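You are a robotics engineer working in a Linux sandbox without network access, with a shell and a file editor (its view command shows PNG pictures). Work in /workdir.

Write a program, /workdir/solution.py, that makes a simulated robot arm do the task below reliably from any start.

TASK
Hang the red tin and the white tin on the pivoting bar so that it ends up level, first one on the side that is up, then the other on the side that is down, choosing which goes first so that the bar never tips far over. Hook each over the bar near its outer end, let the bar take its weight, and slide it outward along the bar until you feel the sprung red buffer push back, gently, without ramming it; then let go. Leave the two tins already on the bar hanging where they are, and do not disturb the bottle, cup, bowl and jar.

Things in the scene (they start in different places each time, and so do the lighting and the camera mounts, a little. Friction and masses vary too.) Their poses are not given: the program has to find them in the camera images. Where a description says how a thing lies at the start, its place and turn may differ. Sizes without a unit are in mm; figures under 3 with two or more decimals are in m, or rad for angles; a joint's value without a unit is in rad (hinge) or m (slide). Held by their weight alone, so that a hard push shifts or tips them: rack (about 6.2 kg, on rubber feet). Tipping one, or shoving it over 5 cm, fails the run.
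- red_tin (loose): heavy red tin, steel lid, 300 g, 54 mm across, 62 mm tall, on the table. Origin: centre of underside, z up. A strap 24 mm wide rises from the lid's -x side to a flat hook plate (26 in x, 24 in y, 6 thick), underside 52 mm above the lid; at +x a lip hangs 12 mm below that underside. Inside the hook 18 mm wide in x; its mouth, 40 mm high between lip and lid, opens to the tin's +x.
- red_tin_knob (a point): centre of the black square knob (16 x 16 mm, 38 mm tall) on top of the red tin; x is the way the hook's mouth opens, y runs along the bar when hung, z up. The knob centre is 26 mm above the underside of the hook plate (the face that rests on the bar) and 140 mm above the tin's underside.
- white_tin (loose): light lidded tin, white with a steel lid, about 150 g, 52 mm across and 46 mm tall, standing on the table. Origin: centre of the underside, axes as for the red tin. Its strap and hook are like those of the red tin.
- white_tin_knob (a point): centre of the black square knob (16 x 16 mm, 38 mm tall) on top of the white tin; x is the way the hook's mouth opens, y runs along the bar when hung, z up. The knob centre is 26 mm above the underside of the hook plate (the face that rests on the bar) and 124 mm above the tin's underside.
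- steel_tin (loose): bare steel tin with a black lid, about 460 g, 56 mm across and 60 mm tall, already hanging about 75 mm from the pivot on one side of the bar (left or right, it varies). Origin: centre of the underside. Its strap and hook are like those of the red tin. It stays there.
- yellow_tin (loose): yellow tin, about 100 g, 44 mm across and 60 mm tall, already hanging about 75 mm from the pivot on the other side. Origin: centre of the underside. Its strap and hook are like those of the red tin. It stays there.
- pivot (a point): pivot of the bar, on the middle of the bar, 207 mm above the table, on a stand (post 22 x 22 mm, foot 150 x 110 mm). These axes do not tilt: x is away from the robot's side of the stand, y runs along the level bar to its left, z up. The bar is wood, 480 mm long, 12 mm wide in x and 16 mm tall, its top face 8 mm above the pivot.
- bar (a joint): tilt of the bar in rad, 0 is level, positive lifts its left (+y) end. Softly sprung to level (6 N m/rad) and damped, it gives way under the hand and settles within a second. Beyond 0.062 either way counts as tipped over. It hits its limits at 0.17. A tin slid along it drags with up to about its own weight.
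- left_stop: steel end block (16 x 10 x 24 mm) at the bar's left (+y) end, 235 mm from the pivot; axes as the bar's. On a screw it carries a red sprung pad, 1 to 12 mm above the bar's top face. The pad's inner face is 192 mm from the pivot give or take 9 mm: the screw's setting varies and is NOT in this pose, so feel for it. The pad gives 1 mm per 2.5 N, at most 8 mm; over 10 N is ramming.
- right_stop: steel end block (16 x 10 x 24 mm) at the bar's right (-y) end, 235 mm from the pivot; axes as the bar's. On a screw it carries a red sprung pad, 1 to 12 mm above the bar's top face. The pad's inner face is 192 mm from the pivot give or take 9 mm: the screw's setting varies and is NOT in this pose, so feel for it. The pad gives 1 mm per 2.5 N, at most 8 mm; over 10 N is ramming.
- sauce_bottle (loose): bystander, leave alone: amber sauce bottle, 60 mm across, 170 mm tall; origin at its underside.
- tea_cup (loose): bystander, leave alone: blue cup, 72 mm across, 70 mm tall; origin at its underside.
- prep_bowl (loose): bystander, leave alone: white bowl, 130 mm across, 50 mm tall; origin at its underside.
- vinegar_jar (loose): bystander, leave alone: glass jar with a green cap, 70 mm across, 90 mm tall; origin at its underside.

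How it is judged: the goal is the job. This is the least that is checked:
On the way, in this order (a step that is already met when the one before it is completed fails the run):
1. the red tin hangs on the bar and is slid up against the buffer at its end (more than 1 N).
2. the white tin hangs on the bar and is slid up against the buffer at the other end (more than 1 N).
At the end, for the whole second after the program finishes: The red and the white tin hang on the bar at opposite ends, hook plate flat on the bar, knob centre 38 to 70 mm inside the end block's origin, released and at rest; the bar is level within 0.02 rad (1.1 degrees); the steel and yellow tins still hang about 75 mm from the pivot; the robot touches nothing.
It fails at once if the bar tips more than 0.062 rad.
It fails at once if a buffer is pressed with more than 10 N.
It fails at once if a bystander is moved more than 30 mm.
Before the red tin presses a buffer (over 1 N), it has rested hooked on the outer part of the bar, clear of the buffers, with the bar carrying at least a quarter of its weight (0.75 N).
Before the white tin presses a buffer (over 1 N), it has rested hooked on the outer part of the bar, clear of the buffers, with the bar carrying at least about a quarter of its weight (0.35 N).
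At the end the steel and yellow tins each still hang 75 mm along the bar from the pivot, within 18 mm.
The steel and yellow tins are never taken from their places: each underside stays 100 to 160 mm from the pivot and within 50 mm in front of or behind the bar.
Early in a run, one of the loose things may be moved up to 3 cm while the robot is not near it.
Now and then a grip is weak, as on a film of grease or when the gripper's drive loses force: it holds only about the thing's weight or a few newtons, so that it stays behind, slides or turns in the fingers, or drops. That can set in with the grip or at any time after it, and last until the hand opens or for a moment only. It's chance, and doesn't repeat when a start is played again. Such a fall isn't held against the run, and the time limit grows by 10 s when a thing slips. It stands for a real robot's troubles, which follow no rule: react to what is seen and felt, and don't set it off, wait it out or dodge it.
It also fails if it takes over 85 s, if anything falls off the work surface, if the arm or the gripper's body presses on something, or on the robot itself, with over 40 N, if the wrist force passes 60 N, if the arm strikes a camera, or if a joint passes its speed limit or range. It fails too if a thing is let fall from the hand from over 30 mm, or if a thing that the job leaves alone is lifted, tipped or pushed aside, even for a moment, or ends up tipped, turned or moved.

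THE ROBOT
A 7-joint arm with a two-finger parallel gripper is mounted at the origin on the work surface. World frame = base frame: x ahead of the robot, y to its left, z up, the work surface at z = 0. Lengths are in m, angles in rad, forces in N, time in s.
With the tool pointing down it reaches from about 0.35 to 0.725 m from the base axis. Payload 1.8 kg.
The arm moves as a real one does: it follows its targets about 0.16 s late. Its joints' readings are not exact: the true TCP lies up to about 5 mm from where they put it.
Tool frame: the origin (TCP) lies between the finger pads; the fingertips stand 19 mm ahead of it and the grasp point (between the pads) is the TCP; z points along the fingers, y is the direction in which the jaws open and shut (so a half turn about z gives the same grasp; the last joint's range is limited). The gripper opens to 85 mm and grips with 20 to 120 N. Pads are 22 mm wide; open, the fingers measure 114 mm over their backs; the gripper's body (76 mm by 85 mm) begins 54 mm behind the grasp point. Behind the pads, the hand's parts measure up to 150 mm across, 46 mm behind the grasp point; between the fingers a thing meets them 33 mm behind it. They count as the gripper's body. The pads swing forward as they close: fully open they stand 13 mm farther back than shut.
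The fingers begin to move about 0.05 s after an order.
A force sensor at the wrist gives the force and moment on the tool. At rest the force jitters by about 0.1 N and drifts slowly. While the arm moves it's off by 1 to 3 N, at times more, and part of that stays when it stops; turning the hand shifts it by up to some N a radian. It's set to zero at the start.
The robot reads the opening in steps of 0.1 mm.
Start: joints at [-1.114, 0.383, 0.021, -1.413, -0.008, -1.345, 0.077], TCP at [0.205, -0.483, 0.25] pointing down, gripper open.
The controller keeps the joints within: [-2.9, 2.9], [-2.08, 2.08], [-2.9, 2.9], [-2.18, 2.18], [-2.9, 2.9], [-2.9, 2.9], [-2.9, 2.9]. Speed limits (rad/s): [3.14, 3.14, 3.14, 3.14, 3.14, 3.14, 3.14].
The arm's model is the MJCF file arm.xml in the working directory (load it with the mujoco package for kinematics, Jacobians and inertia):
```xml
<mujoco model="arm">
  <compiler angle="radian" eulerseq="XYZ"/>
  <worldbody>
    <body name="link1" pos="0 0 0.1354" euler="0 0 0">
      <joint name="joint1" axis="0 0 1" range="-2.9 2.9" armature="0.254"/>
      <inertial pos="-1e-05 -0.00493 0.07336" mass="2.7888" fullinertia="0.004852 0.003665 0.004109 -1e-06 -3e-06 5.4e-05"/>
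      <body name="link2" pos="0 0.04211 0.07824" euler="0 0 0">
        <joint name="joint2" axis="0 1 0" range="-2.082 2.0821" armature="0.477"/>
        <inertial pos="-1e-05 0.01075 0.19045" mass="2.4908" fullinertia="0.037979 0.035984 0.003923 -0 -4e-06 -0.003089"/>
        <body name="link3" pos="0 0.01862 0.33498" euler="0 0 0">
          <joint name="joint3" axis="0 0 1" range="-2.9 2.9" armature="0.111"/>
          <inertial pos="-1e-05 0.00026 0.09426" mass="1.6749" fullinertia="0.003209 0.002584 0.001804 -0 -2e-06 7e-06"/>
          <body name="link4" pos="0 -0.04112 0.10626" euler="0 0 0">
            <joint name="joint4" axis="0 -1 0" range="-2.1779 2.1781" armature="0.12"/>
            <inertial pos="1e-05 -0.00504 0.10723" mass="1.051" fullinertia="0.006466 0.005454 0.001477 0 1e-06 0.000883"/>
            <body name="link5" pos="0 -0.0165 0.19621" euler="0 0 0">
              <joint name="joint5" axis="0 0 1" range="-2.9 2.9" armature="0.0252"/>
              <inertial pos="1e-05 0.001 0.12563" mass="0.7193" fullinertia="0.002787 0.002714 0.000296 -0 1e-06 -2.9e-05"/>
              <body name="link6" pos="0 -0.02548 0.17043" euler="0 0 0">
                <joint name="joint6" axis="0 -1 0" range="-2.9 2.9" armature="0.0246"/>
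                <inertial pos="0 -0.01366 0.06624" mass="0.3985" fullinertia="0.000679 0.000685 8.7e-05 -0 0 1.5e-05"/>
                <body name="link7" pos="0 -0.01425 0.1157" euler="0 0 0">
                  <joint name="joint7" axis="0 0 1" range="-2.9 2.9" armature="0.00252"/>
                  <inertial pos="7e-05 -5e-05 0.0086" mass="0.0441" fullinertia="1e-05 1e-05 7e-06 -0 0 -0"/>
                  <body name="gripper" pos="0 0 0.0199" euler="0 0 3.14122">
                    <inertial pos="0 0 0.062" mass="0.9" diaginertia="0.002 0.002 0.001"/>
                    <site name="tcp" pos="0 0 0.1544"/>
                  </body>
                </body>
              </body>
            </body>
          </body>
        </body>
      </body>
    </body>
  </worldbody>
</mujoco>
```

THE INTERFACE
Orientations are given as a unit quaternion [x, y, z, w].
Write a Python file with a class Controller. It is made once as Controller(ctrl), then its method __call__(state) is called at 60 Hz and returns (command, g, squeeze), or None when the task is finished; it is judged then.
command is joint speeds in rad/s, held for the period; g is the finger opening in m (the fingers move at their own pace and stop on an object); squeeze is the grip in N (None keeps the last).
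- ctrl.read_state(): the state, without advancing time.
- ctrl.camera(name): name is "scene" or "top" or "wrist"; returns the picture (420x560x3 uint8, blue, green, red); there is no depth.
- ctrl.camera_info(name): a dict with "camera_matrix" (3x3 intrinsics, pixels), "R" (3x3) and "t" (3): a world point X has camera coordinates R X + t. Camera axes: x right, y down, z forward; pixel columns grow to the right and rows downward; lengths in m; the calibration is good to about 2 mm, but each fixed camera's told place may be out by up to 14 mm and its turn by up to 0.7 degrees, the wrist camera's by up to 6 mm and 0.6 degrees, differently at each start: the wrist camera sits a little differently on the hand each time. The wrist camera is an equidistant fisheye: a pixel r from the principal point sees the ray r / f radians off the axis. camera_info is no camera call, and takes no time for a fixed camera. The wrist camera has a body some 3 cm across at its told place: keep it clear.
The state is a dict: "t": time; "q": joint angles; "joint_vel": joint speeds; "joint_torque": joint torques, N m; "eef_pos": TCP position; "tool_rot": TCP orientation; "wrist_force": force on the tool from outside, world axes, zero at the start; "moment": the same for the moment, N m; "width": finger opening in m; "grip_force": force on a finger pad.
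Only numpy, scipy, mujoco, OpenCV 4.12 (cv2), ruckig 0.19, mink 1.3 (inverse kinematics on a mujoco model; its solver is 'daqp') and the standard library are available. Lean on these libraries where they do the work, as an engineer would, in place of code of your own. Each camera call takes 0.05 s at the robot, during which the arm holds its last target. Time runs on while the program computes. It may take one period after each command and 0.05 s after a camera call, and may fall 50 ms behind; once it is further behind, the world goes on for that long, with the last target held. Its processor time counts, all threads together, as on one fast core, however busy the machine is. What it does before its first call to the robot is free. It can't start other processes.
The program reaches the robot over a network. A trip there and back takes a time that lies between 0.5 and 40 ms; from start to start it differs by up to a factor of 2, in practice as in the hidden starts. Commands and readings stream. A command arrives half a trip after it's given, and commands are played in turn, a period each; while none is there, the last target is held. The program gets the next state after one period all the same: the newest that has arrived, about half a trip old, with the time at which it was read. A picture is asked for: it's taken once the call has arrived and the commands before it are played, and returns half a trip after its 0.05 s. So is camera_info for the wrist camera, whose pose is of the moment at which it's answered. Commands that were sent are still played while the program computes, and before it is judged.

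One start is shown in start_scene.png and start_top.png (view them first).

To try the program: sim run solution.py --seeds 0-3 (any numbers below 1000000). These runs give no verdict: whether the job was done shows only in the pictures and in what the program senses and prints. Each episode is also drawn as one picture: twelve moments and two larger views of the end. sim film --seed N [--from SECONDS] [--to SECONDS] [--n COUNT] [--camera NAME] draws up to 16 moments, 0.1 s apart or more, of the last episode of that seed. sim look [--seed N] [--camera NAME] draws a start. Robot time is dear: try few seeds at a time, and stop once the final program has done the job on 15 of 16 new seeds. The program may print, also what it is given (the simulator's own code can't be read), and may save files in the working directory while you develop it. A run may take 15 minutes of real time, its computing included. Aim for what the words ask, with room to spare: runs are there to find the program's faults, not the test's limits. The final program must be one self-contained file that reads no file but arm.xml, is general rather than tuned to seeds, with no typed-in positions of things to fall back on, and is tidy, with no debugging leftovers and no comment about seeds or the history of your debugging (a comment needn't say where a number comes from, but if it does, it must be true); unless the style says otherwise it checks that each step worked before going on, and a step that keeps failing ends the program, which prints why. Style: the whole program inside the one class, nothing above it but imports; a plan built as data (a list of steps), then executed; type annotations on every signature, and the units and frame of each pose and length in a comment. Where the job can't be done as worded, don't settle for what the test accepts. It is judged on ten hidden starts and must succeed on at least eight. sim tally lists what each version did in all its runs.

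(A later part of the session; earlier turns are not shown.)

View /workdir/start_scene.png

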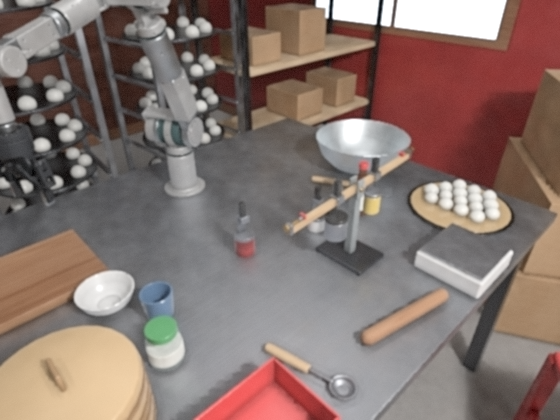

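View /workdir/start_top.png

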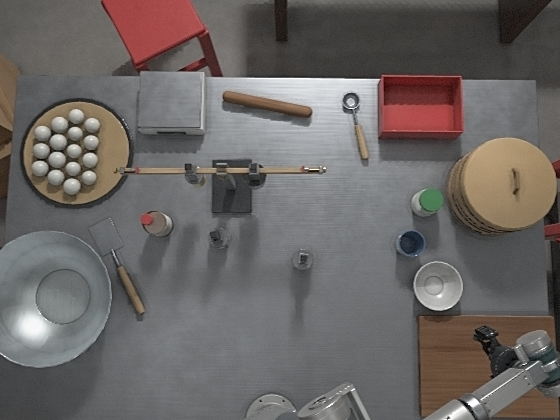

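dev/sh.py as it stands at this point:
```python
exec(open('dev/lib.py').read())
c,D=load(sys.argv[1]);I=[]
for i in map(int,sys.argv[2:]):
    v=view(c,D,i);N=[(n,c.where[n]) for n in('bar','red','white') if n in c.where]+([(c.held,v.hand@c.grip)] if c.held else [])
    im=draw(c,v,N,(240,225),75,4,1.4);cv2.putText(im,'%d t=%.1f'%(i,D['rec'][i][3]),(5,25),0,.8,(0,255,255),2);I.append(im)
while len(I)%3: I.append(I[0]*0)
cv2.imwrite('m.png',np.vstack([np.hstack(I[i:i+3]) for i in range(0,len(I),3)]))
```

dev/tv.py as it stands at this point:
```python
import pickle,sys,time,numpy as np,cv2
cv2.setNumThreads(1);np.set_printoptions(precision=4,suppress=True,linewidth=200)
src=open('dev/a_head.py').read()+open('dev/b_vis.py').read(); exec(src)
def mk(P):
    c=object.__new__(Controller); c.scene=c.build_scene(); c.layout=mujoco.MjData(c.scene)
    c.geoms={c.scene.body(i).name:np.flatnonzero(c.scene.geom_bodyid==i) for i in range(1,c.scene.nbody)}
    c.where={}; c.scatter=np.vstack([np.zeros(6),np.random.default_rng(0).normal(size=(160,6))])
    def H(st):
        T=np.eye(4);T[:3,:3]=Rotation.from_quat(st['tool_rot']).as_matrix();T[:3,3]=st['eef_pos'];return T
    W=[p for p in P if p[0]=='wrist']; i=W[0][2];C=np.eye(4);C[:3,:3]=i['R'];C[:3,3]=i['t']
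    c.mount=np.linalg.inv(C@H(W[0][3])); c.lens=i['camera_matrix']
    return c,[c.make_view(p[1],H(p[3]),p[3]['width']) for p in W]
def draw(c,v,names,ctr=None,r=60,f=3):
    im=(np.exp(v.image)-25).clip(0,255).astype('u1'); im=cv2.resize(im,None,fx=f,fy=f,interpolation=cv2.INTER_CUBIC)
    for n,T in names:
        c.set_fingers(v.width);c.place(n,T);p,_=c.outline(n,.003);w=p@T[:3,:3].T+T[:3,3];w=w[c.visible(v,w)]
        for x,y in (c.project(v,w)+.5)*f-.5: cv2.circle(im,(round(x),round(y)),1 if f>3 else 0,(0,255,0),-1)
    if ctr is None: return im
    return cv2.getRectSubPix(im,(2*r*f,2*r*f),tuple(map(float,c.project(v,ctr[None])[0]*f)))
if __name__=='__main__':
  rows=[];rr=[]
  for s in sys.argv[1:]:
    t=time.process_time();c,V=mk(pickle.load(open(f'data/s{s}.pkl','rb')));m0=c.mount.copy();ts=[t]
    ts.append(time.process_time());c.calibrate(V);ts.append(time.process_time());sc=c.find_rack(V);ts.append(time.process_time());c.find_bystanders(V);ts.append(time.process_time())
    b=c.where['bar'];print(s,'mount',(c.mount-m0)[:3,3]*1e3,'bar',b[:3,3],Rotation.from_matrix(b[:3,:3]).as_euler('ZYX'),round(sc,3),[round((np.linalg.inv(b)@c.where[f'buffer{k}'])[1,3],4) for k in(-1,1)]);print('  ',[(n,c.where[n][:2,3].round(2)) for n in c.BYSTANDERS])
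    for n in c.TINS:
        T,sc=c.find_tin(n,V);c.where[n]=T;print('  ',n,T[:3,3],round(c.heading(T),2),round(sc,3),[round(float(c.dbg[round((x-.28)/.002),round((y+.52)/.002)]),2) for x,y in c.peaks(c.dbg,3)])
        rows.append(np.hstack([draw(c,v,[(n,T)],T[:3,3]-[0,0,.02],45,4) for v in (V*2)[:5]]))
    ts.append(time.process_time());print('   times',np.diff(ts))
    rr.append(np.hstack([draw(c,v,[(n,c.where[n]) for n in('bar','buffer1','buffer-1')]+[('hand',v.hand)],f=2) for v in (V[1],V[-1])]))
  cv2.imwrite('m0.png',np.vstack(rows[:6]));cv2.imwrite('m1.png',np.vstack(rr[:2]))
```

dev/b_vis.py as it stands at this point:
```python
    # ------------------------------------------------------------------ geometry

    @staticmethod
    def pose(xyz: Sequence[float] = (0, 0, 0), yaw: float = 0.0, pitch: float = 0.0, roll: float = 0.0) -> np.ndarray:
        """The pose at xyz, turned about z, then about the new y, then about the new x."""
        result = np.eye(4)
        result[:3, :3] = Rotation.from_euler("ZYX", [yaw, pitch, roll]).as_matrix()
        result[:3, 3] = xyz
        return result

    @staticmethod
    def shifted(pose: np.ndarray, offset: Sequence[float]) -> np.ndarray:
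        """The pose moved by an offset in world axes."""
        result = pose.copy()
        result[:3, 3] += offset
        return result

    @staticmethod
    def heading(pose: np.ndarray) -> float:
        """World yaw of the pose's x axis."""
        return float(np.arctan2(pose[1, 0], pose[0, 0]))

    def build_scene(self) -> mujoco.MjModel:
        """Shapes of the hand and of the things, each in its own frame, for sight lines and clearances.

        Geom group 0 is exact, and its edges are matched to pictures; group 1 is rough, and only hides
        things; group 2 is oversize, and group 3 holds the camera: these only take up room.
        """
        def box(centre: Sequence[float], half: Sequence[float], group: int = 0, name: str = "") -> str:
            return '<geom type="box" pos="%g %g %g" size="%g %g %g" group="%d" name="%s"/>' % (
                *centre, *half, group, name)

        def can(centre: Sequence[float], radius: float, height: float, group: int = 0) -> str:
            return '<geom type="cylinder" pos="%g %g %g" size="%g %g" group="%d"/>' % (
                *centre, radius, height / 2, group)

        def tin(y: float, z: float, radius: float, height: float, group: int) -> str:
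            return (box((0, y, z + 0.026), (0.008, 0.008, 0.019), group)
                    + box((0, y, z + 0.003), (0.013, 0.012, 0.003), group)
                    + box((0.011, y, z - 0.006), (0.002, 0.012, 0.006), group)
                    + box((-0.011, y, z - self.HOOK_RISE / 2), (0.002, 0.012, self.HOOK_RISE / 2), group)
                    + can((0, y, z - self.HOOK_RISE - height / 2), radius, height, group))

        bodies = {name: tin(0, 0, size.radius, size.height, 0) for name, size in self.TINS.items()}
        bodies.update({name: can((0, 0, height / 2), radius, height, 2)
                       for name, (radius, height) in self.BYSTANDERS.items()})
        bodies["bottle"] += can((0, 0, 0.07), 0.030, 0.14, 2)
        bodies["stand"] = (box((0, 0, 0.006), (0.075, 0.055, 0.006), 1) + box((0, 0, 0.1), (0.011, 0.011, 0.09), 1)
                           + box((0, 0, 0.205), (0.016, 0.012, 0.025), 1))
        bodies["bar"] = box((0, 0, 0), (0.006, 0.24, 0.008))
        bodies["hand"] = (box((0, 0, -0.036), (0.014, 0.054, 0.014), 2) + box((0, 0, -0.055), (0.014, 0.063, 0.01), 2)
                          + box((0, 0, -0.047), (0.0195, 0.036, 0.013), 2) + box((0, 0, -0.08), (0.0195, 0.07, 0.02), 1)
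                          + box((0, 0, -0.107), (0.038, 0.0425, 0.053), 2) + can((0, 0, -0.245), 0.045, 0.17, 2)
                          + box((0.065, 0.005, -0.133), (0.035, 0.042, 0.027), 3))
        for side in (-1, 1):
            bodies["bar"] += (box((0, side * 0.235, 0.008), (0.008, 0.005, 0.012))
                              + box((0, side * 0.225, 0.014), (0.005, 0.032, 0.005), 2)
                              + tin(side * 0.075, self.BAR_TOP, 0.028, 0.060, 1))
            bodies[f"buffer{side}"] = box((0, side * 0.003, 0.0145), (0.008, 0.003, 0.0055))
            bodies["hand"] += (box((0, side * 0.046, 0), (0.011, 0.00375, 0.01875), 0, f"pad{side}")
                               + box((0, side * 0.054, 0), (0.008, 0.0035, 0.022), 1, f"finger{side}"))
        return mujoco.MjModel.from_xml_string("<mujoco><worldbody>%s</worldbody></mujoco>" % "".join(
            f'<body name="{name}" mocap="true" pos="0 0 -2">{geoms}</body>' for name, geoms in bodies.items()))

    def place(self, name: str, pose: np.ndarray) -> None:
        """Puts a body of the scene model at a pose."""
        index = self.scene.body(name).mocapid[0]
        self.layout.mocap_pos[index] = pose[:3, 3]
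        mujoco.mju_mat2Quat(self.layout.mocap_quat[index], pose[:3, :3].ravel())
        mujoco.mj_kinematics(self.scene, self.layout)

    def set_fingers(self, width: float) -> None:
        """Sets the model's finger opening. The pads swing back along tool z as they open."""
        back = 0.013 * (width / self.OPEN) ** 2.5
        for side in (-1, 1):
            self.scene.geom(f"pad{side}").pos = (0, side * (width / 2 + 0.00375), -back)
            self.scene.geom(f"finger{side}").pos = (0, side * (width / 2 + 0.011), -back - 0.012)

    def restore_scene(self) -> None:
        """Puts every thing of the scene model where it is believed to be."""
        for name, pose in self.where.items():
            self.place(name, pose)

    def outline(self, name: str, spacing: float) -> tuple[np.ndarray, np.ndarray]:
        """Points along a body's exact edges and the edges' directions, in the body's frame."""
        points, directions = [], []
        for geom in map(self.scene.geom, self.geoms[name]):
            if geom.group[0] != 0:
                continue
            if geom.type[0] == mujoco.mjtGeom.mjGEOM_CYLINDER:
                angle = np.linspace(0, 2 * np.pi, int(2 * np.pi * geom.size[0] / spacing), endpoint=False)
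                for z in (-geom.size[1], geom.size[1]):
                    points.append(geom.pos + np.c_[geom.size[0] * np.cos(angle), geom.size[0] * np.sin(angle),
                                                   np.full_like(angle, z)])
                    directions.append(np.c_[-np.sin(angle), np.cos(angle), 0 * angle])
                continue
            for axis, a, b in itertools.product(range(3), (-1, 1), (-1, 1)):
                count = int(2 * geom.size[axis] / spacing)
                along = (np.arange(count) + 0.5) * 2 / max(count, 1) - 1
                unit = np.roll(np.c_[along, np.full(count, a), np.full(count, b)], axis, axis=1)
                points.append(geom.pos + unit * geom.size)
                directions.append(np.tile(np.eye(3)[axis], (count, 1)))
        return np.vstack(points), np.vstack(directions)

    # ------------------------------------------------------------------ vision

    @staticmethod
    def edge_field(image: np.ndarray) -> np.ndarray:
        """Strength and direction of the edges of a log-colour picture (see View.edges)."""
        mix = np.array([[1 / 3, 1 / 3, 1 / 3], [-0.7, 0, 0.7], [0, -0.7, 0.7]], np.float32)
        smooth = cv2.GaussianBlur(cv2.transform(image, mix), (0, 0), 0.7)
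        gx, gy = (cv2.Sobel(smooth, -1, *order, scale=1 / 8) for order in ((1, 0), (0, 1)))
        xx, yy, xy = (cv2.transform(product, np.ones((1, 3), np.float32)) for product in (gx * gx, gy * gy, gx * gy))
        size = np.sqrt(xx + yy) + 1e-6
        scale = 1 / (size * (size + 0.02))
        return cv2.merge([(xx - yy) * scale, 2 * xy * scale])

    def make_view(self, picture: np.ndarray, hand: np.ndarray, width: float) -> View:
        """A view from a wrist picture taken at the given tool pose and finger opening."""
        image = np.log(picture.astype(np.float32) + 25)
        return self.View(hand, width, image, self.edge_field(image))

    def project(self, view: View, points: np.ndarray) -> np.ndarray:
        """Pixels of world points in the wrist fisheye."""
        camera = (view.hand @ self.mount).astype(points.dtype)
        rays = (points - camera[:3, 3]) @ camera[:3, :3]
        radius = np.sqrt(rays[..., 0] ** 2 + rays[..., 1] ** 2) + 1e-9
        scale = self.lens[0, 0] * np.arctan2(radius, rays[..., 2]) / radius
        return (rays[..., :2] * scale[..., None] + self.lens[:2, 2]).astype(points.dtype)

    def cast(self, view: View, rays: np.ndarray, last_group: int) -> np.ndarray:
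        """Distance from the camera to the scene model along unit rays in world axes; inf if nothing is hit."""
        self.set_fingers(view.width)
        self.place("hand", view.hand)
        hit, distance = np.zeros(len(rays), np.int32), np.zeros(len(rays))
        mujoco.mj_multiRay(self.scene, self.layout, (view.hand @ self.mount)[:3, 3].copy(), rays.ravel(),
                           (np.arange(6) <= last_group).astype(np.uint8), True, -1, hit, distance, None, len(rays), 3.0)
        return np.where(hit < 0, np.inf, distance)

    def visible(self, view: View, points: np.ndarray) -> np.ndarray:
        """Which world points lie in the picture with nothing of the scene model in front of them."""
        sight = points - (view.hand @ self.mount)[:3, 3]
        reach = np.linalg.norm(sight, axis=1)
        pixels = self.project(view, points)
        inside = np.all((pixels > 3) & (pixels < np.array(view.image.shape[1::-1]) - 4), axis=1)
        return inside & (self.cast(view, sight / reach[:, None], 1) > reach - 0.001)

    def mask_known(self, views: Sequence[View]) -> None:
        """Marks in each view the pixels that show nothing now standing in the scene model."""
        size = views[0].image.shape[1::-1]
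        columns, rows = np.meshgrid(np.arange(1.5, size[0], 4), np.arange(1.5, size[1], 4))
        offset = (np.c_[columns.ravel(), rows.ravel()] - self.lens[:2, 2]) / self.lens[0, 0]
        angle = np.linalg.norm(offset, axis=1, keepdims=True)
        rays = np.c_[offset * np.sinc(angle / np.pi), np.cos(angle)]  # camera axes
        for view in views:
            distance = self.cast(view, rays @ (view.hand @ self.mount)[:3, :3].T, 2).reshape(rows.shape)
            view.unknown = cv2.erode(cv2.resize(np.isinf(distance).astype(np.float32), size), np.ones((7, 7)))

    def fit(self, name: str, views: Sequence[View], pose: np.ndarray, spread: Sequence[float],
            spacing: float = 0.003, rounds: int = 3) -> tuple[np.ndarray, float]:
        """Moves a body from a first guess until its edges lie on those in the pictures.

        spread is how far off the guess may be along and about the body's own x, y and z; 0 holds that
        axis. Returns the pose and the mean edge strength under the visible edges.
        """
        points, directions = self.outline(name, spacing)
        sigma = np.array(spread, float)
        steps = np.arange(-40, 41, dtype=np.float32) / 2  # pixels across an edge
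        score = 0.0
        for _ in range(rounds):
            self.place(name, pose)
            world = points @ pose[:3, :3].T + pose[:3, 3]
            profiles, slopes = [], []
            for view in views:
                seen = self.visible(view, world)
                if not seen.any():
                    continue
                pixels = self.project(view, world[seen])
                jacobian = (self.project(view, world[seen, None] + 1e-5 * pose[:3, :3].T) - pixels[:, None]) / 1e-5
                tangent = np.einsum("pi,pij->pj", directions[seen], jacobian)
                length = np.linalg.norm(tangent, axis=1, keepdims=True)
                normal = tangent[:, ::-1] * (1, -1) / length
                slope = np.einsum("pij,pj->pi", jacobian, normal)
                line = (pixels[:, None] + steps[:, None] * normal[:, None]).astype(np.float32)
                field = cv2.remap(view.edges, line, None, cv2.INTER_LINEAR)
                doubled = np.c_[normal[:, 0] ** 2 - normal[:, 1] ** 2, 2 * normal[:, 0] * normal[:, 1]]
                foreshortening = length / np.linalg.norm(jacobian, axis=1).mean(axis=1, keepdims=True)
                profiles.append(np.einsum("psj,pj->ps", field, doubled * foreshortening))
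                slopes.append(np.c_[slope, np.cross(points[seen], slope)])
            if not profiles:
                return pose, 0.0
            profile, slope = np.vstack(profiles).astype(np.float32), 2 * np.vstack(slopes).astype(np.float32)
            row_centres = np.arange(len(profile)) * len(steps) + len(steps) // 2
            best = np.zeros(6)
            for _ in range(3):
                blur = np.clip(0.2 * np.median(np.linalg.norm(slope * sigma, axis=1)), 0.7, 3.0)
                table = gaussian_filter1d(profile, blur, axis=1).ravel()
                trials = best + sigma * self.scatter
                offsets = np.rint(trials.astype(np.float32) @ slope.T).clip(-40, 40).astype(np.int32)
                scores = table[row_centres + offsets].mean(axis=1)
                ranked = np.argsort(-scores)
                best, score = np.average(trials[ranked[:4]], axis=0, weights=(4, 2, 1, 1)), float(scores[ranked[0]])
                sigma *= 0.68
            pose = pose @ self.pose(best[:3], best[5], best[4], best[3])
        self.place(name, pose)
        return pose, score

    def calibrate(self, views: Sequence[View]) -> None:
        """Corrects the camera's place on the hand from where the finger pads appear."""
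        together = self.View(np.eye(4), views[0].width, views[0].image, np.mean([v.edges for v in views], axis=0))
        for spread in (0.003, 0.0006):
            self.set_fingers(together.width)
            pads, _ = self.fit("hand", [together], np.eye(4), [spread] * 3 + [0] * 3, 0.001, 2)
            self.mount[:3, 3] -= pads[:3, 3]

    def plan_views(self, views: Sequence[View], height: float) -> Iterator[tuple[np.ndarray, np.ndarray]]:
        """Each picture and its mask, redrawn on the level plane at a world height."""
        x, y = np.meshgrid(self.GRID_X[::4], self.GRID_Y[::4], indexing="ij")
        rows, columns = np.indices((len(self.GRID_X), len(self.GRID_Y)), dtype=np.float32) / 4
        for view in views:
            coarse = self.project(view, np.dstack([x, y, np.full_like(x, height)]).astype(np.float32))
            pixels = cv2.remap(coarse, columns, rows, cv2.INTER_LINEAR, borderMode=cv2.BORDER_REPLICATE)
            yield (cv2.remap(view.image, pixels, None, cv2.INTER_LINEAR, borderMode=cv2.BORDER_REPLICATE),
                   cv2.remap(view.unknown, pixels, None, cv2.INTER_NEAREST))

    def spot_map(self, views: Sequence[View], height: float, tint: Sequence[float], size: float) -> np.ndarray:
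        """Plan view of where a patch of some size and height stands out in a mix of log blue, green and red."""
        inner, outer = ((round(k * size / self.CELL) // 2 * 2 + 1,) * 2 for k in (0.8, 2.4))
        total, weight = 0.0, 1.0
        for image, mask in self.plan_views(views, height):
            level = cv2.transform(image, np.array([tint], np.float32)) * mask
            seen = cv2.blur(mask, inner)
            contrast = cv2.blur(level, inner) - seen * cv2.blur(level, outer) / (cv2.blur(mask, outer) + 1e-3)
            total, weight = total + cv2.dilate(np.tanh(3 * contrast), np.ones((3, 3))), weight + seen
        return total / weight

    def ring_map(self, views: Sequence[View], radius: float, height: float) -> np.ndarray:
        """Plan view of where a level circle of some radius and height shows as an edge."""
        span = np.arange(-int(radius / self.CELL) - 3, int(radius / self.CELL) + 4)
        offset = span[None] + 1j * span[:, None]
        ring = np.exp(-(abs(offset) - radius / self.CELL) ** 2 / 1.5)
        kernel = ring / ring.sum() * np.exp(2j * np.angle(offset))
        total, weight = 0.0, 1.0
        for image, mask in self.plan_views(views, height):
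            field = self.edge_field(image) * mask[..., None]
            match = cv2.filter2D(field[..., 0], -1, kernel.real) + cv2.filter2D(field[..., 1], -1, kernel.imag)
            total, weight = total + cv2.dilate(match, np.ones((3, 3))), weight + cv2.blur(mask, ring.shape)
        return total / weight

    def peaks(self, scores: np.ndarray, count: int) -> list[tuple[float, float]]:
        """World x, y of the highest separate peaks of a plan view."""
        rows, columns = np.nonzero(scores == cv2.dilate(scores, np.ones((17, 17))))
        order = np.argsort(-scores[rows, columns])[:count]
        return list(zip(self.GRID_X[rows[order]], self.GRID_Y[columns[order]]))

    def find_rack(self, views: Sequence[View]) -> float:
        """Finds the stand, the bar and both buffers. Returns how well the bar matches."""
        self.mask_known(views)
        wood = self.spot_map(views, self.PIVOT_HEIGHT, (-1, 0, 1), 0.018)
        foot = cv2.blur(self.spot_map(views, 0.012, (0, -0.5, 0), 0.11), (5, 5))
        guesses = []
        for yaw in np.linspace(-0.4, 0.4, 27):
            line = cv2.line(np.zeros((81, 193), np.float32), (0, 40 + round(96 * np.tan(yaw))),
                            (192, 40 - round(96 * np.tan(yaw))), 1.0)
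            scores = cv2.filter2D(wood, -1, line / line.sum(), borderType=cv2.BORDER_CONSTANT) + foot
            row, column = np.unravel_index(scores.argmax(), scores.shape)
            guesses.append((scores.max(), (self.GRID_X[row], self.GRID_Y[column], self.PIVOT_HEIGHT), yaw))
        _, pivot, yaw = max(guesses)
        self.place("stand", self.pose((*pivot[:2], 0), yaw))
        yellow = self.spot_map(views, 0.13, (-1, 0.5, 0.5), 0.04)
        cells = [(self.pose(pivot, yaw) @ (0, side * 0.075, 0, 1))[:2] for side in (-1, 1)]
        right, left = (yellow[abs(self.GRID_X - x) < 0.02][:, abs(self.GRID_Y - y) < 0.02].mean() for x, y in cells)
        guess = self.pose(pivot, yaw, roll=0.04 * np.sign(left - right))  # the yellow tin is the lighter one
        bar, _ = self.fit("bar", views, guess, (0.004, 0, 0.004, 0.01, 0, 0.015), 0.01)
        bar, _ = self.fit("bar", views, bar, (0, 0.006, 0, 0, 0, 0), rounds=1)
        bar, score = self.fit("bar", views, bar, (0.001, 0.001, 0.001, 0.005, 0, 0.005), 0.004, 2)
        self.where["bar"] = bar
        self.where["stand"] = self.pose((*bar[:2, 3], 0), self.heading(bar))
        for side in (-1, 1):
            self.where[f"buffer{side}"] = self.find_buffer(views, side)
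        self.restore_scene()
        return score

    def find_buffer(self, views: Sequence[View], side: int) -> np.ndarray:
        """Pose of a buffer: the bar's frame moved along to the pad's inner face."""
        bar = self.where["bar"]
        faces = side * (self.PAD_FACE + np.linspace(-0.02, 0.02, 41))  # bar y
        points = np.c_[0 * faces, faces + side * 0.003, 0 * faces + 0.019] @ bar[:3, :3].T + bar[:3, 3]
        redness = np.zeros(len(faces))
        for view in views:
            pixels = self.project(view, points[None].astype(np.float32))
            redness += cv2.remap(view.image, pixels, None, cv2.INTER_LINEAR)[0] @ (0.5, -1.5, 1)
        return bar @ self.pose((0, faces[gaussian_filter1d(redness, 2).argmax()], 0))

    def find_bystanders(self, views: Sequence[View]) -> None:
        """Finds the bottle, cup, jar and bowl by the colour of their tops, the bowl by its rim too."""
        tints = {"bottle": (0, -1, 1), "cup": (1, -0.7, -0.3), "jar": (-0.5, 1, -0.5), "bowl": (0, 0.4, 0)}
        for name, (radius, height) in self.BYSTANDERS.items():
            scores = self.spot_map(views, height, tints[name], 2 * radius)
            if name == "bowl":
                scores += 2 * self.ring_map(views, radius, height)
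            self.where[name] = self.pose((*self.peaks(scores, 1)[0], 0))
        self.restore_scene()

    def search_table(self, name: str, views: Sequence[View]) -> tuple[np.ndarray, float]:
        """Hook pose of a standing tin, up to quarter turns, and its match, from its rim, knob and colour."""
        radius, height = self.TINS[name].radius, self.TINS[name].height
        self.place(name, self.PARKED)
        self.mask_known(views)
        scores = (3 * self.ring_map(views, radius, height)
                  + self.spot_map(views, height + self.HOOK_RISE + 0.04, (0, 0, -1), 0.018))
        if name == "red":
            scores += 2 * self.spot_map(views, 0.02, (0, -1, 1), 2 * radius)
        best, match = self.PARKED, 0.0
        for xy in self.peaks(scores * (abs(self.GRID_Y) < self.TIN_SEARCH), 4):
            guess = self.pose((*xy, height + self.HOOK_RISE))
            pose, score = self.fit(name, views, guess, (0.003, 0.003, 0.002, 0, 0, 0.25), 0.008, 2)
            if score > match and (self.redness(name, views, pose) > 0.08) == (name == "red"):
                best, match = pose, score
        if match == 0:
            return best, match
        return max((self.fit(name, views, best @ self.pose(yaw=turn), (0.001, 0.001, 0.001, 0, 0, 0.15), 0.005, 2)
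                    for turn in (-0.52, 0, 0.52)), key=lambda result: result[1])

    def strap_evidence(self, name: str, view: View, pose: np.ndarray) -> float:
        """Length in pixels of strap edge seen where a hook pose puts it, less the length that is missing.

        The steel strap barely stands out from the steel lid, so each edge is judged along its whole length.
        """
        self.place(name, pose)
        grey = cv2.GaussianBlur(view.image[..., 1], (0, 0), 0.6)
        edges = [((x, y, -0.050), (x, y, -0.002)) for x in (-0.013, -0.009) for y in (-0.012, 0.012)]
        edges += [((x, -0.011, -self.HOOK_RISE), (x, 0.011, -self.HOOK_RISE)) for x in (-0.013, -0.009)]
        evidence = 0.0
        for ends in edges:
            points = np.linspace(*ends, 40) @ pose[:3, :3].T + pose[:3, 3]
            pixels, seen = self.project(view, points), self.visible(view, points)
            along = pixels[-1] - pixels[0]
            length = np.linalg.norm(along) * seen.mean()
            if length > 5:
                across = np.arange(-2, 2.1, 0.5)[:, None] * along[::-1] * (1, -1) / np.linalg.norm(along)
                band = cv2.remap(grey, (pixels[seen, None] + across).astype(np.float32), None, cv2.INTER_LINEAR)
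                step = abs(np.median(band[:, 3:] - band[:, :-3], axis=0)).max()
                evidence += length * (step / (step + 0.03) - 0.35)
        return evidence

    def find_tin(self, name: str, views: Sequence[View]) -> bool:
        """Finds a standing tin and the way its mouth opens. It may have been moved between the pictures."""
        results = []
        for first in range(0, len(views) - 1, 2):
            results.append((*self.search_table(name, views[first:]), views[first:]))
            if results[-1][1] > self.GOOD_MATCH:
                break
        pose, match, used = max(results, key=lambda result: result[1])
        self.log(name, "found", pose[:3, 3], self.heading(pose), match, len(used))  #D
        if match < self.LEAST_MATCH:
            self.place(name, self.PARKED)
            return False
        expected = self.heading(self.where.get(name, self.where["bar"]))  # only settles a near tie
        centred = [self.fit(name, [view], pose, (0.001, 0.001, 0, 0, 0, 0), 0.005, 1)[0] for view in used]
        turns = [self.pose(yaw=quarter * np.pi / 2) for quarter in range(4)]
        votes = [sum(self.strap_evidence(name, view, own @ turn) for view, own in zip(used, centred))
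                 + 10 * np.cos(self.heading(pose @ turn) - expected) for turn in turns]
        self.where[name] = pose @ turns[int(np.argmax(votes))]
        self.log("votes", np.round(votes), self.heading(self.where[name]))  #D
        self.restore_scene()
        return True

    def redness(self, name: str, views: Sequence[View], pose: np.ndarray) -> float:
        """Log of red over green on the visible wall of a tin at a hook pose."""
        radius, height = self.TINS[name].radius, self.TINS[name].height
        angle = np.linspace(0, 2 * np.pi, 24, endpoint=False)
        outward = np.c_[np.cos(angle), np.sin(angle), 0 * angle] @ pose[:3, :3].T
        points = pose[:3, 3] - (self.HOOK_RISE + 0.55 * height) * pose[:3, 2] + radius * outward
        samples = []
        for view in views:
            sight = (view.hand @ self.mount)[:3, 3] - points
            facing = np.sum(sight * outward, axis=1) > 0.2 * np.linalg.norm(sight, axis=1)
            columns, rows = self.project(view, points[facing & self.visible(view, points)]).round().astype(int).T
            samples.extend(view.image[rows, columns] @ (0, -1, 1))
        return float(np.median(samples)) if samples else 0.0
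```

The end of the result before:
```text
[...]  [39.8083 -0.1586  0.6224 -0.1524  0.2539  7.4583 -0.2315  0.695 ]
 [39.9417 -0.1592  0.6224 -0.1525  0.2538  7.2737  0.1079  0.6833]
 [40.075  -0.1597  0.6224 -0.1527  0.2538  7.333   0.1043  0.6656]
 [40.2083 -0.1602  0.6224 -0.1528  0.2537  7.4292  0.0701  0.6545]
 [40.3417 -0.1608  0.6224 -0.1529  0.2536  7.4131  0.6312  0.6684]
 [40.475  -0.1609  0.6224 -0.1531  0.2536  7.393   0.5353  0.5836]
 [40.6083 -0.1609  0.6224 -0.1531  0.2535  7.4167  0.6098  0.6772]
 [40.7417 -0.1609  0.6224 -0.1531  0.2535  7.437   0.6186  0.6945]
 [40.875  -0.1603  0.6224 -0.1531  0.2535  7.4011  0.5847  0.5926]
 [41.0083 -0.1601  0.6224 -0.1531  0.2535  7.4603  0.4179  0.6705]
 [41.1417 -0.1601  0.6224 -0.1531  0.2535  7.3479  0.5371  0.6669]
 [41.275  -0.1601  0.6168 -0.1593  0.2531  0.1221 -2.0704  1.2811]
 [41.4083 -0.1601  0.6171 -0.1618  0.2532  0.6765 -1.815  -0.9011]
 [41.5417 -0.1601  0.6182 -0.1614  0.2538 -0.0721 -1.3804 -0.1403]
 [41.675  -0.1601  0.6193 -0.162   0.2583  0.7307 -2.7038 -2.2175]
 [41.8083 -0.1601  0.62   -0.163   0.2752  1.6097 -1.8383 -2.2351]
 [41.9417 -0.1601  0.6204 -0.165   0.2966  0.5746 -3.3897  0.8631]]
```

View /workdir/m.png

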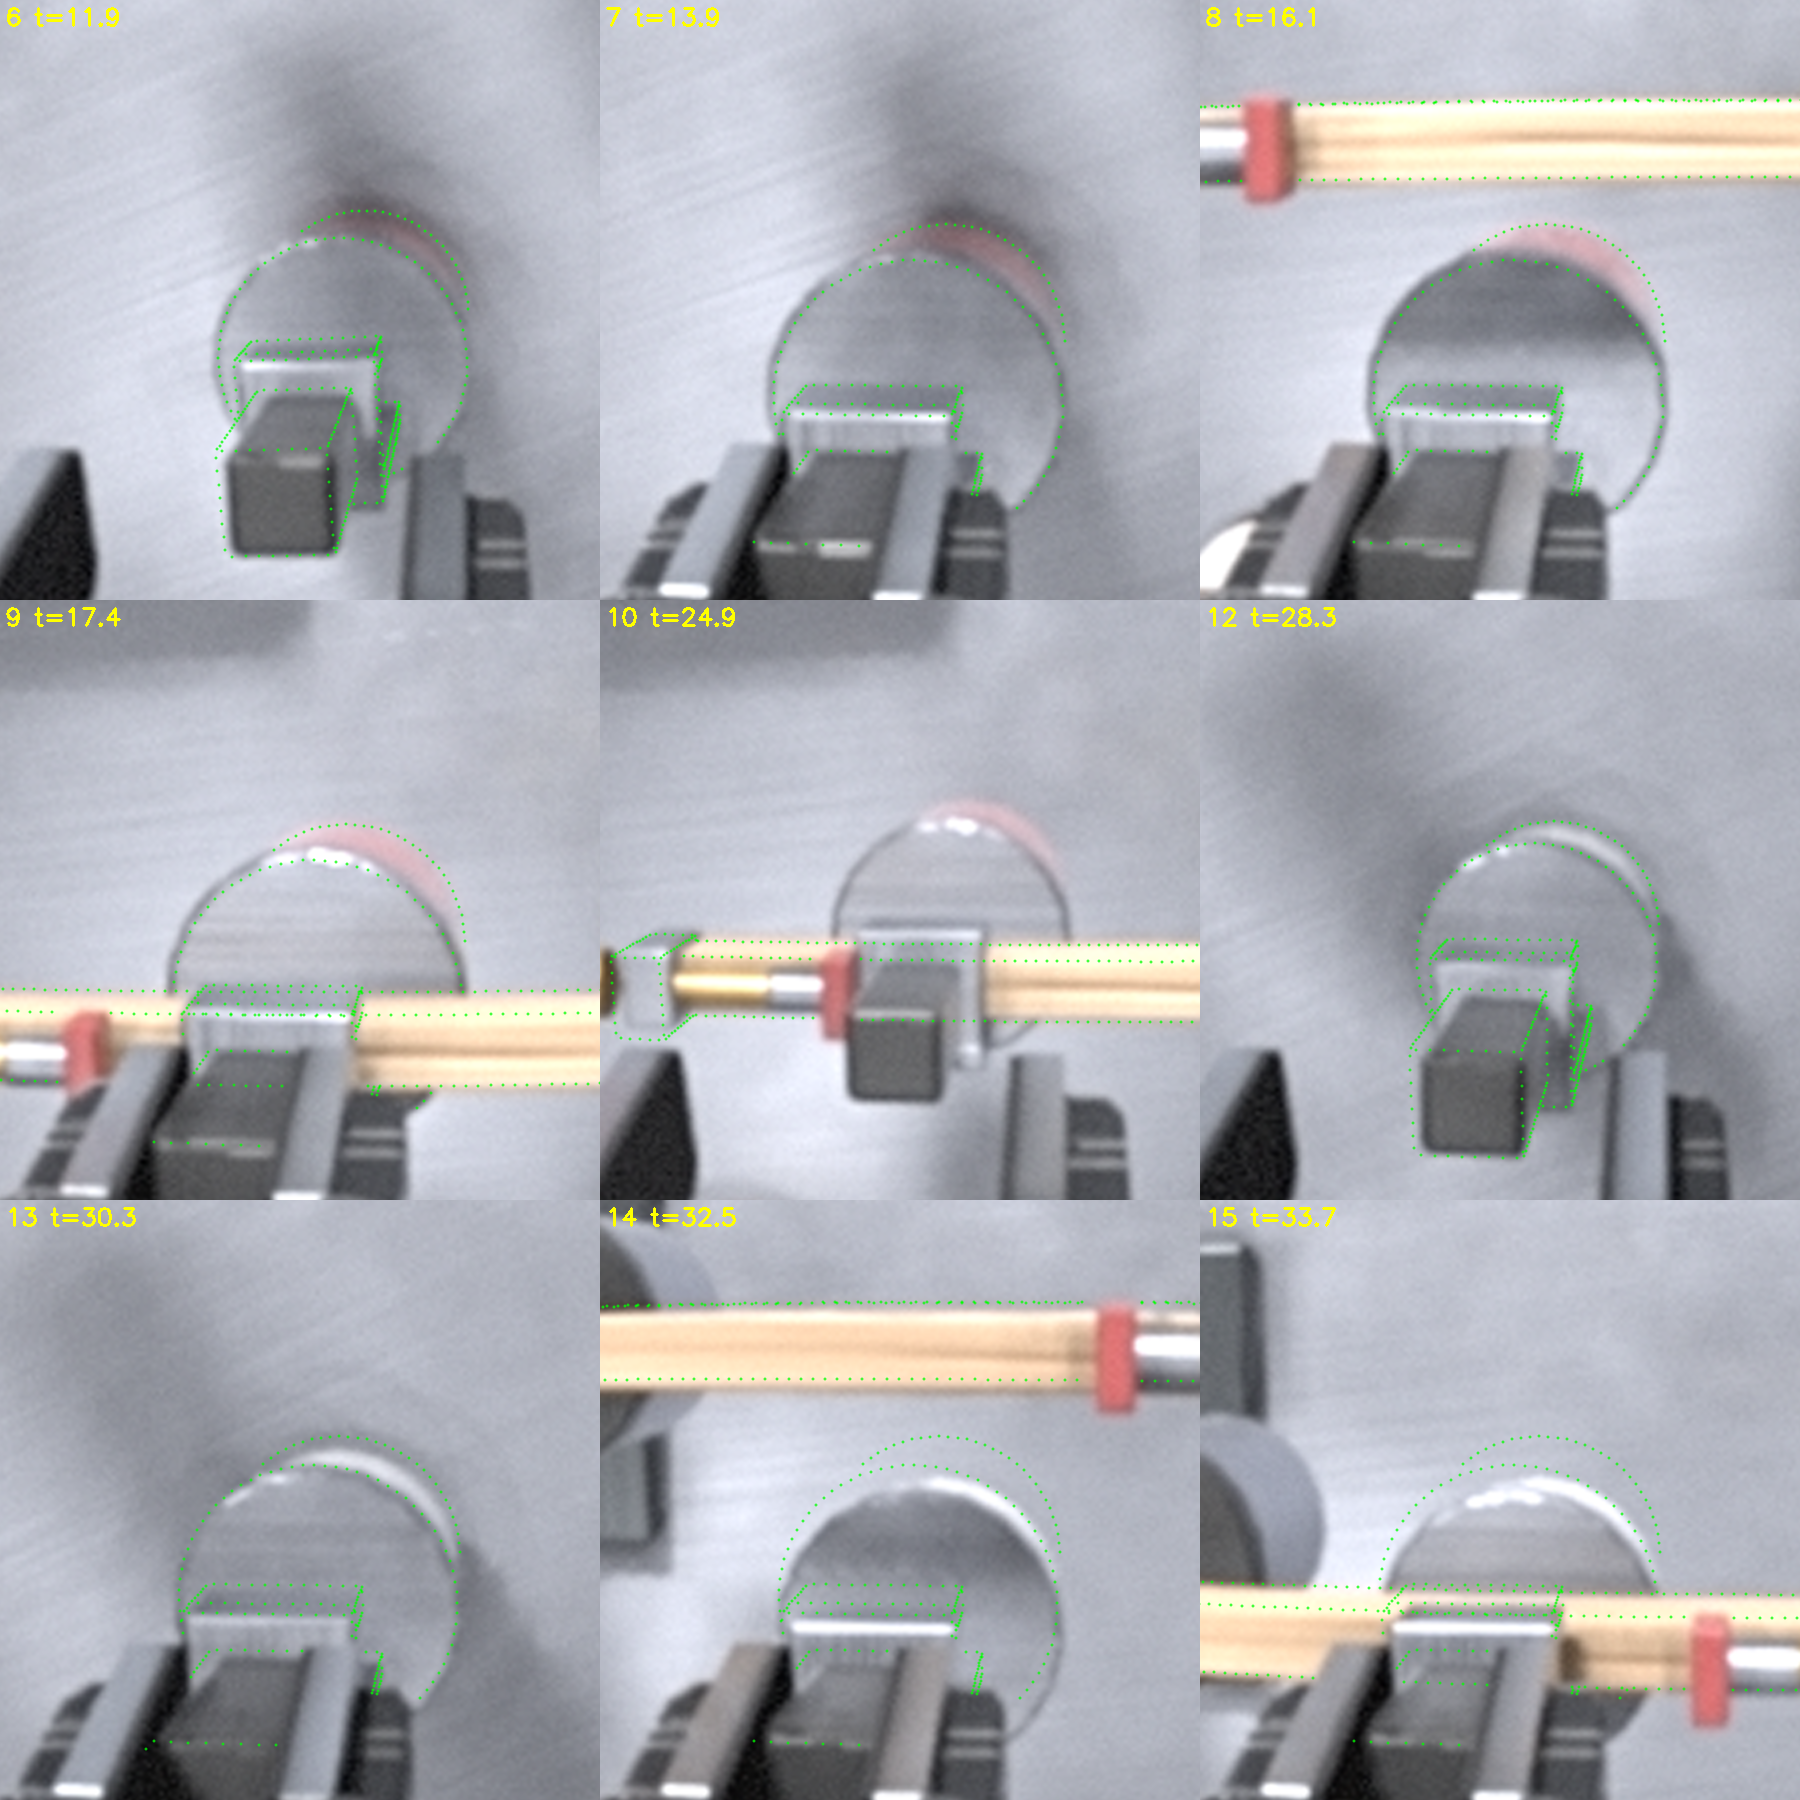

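```bash
cd /workdir; cat > dev/tk.py <<'E'
exec(open('dev/lib.py').read())
c,D=load(10)
for n,idx in(('red',(5,6)),('white',(11,12))):
  V=[view(c,D,i) for i in idx];T=c.where[n];g=c.geoms[n]
  for k,ax,vals in((0,[0,1],(.007,.00725,.0075,.00775,.008,.0085)),(4,[0],c.TINS[n].radius+np.array((-.0005,0,.0005,.001,.0015,.002))),(1,[0],(.012,.0125,.013,.0135,.014)),(1,[1],(.011,.0115,.012,.0125,.013))):
    o=c.scene.geom_size[g[k]].copy();r=[]
    for v in vals:
        c.scene.geom_size[g[k],ax]=v;P,m=c.fit(n,V,T,(.0005,.0005,.001,0,0,.02),.001);r.append((v,m,P[2,3]))
    c.scene.geom_size[g[k]]=o;print(n,k,' '.join('%.2f:%.3f(%.1f)'%(a*1e3,b,z*1e3) for a,b,z in r))
E
python dev/tk.py
```

```text
red 0 7.00:0.304(115.0) 7.25:0.296(113.1) 7.50:0.295(113.3) 7.75:0.292(113.2) 8.00:0.290(112.4) 8.50:0.280(111.7)
red 4 26.50:0.290(112.1) 27.00:0.290(112.4) 27.50:0.294(112.4) 28.00:0.299(112.4) 28.50:0.303(112.1) 29.00:0.306(111.8)
red 1 12.00:0.273(112.0) 12.50:0.284(111.9) 13.00:0.290(112.4) 13.50:0.284(111.2) 14.00:0.284(110.7)
red 1 11.00:0.278(112.1) 11.50:0.280(112.4) 12.00:0.290(112.4) 12.50:0.290(112.5) 13.00:0.287(114.8)
white 0 7.00:0.301(102.3) 7.25:0.299(101.3) 7.50:0.298(99.6) 7.75:0.291(99.6) 8.00:0.289(98.8) 8.50:0.279(98.4)
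white 4 25.50:0.289(97.7) 26.00:0.289(98.8) 26.50:0.293(99.3) 27.00:0.298(97.9) 27.50:0.298(97.0) 28.00:0.289(97.2)
white 1 12.00:0.287(99.2) 12.50:0.287(100.5) 13.00:0.289(98.8) 13.50:0.290(99.2) 14.00:0.288(98.3)
white 1 11.00:0.274(99.7) 11.50:0.284(99.3) 12.00:0.289(98.8) 12.50:0.294(99.0) 13.00:0.297(99.7)
```

```bash
cd /workdir; python - <<'E'
def rep(a,b):
    global s
    assert s.count(a)==1,a
    s=s.replace(a,b)
s=open('dev/b_vis.py').read()
rep("(0.008, 0.008, 0.019), group)","(0.0076, 0.0076, 0.019), group)")
rep('''                    + can((0, y, z - self.HOOK_RISE - height / 2), radius, height, group))''','''                    + can((0, y, z - self.HOOK_RISE - 0.001), radius + 0.0013, 0.002, group)
                    + can((0, y, z - self.HOOK_RISE - height / 2 - 0.001), radius, height - 0.002, group))''')
open('dev/b_vis.py','w').write(s)
E
cat > dev/tg.py <<'E'
exec(open('dev/lib.py').read())
for s in sys.argv[1:]:
  c,D=load(s)
  for i,r in enumerate(D['rec']):
    if not r[5]: continue
    v=view(c,D,i);E=v.hand@c.grip;o=[]
    for k in range(2):
        c.scatter=np.vstack([np.zeros(6),np.random.default_rng(k).normal(size=(160,6))])
        P,m=c.fit(c.held,[v],E,(.001,.0004,.002,0,.02,0),.0015,4);o.append(c.rel(E,P)+' %.3f'%m)
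    print(s,i,c.held,*o)
E
python dev/tg.py 10
```

```text
10 7 red d[0.4 -0.1 1.5]mm r[-0.000 0.001 0.000] 0.394 d[-1.0 0.4 -2.6]mm r[0.000 -0.014 0.000] 0.409
10 8 red d[-1.0 -0.1 -1.8]mm r[-0.000 -0.012 -0.000] 0.534 d[-0.9 0.0 -2.5]mm r[-0.000 -0.013 -0.000] 0.536
10 9 red d[0.1 -0.0 1.5]mm r[0.000 -0.016 0.000] 0.459 d[-0.2 0.2 0.7]mm r[-0.000 -0.015 0.000] 0.460
10 13 white d[-1.8 0.7 -3.0]mm r[-0.000 0.012 0.000] 0.433 d[-1.9 0.5 -5.0]mm r[0.000 0.015 0.000] 0.436
10 14 white d[-4.4 0.0 1.7]mm r[0.000 0.039 -0.000] 0.521 d[-3.6 -0.1 -1.1]mm r[0.000 0.058 -0.000] 0.522
10 15 white d[-2.2 -0.0 -0.4]mm r[-0.000 0.073 0.000] 0.491 d[-3.2 -0.3 -4.1]mm r[-0.000 0.066 0.000] 0.480
```

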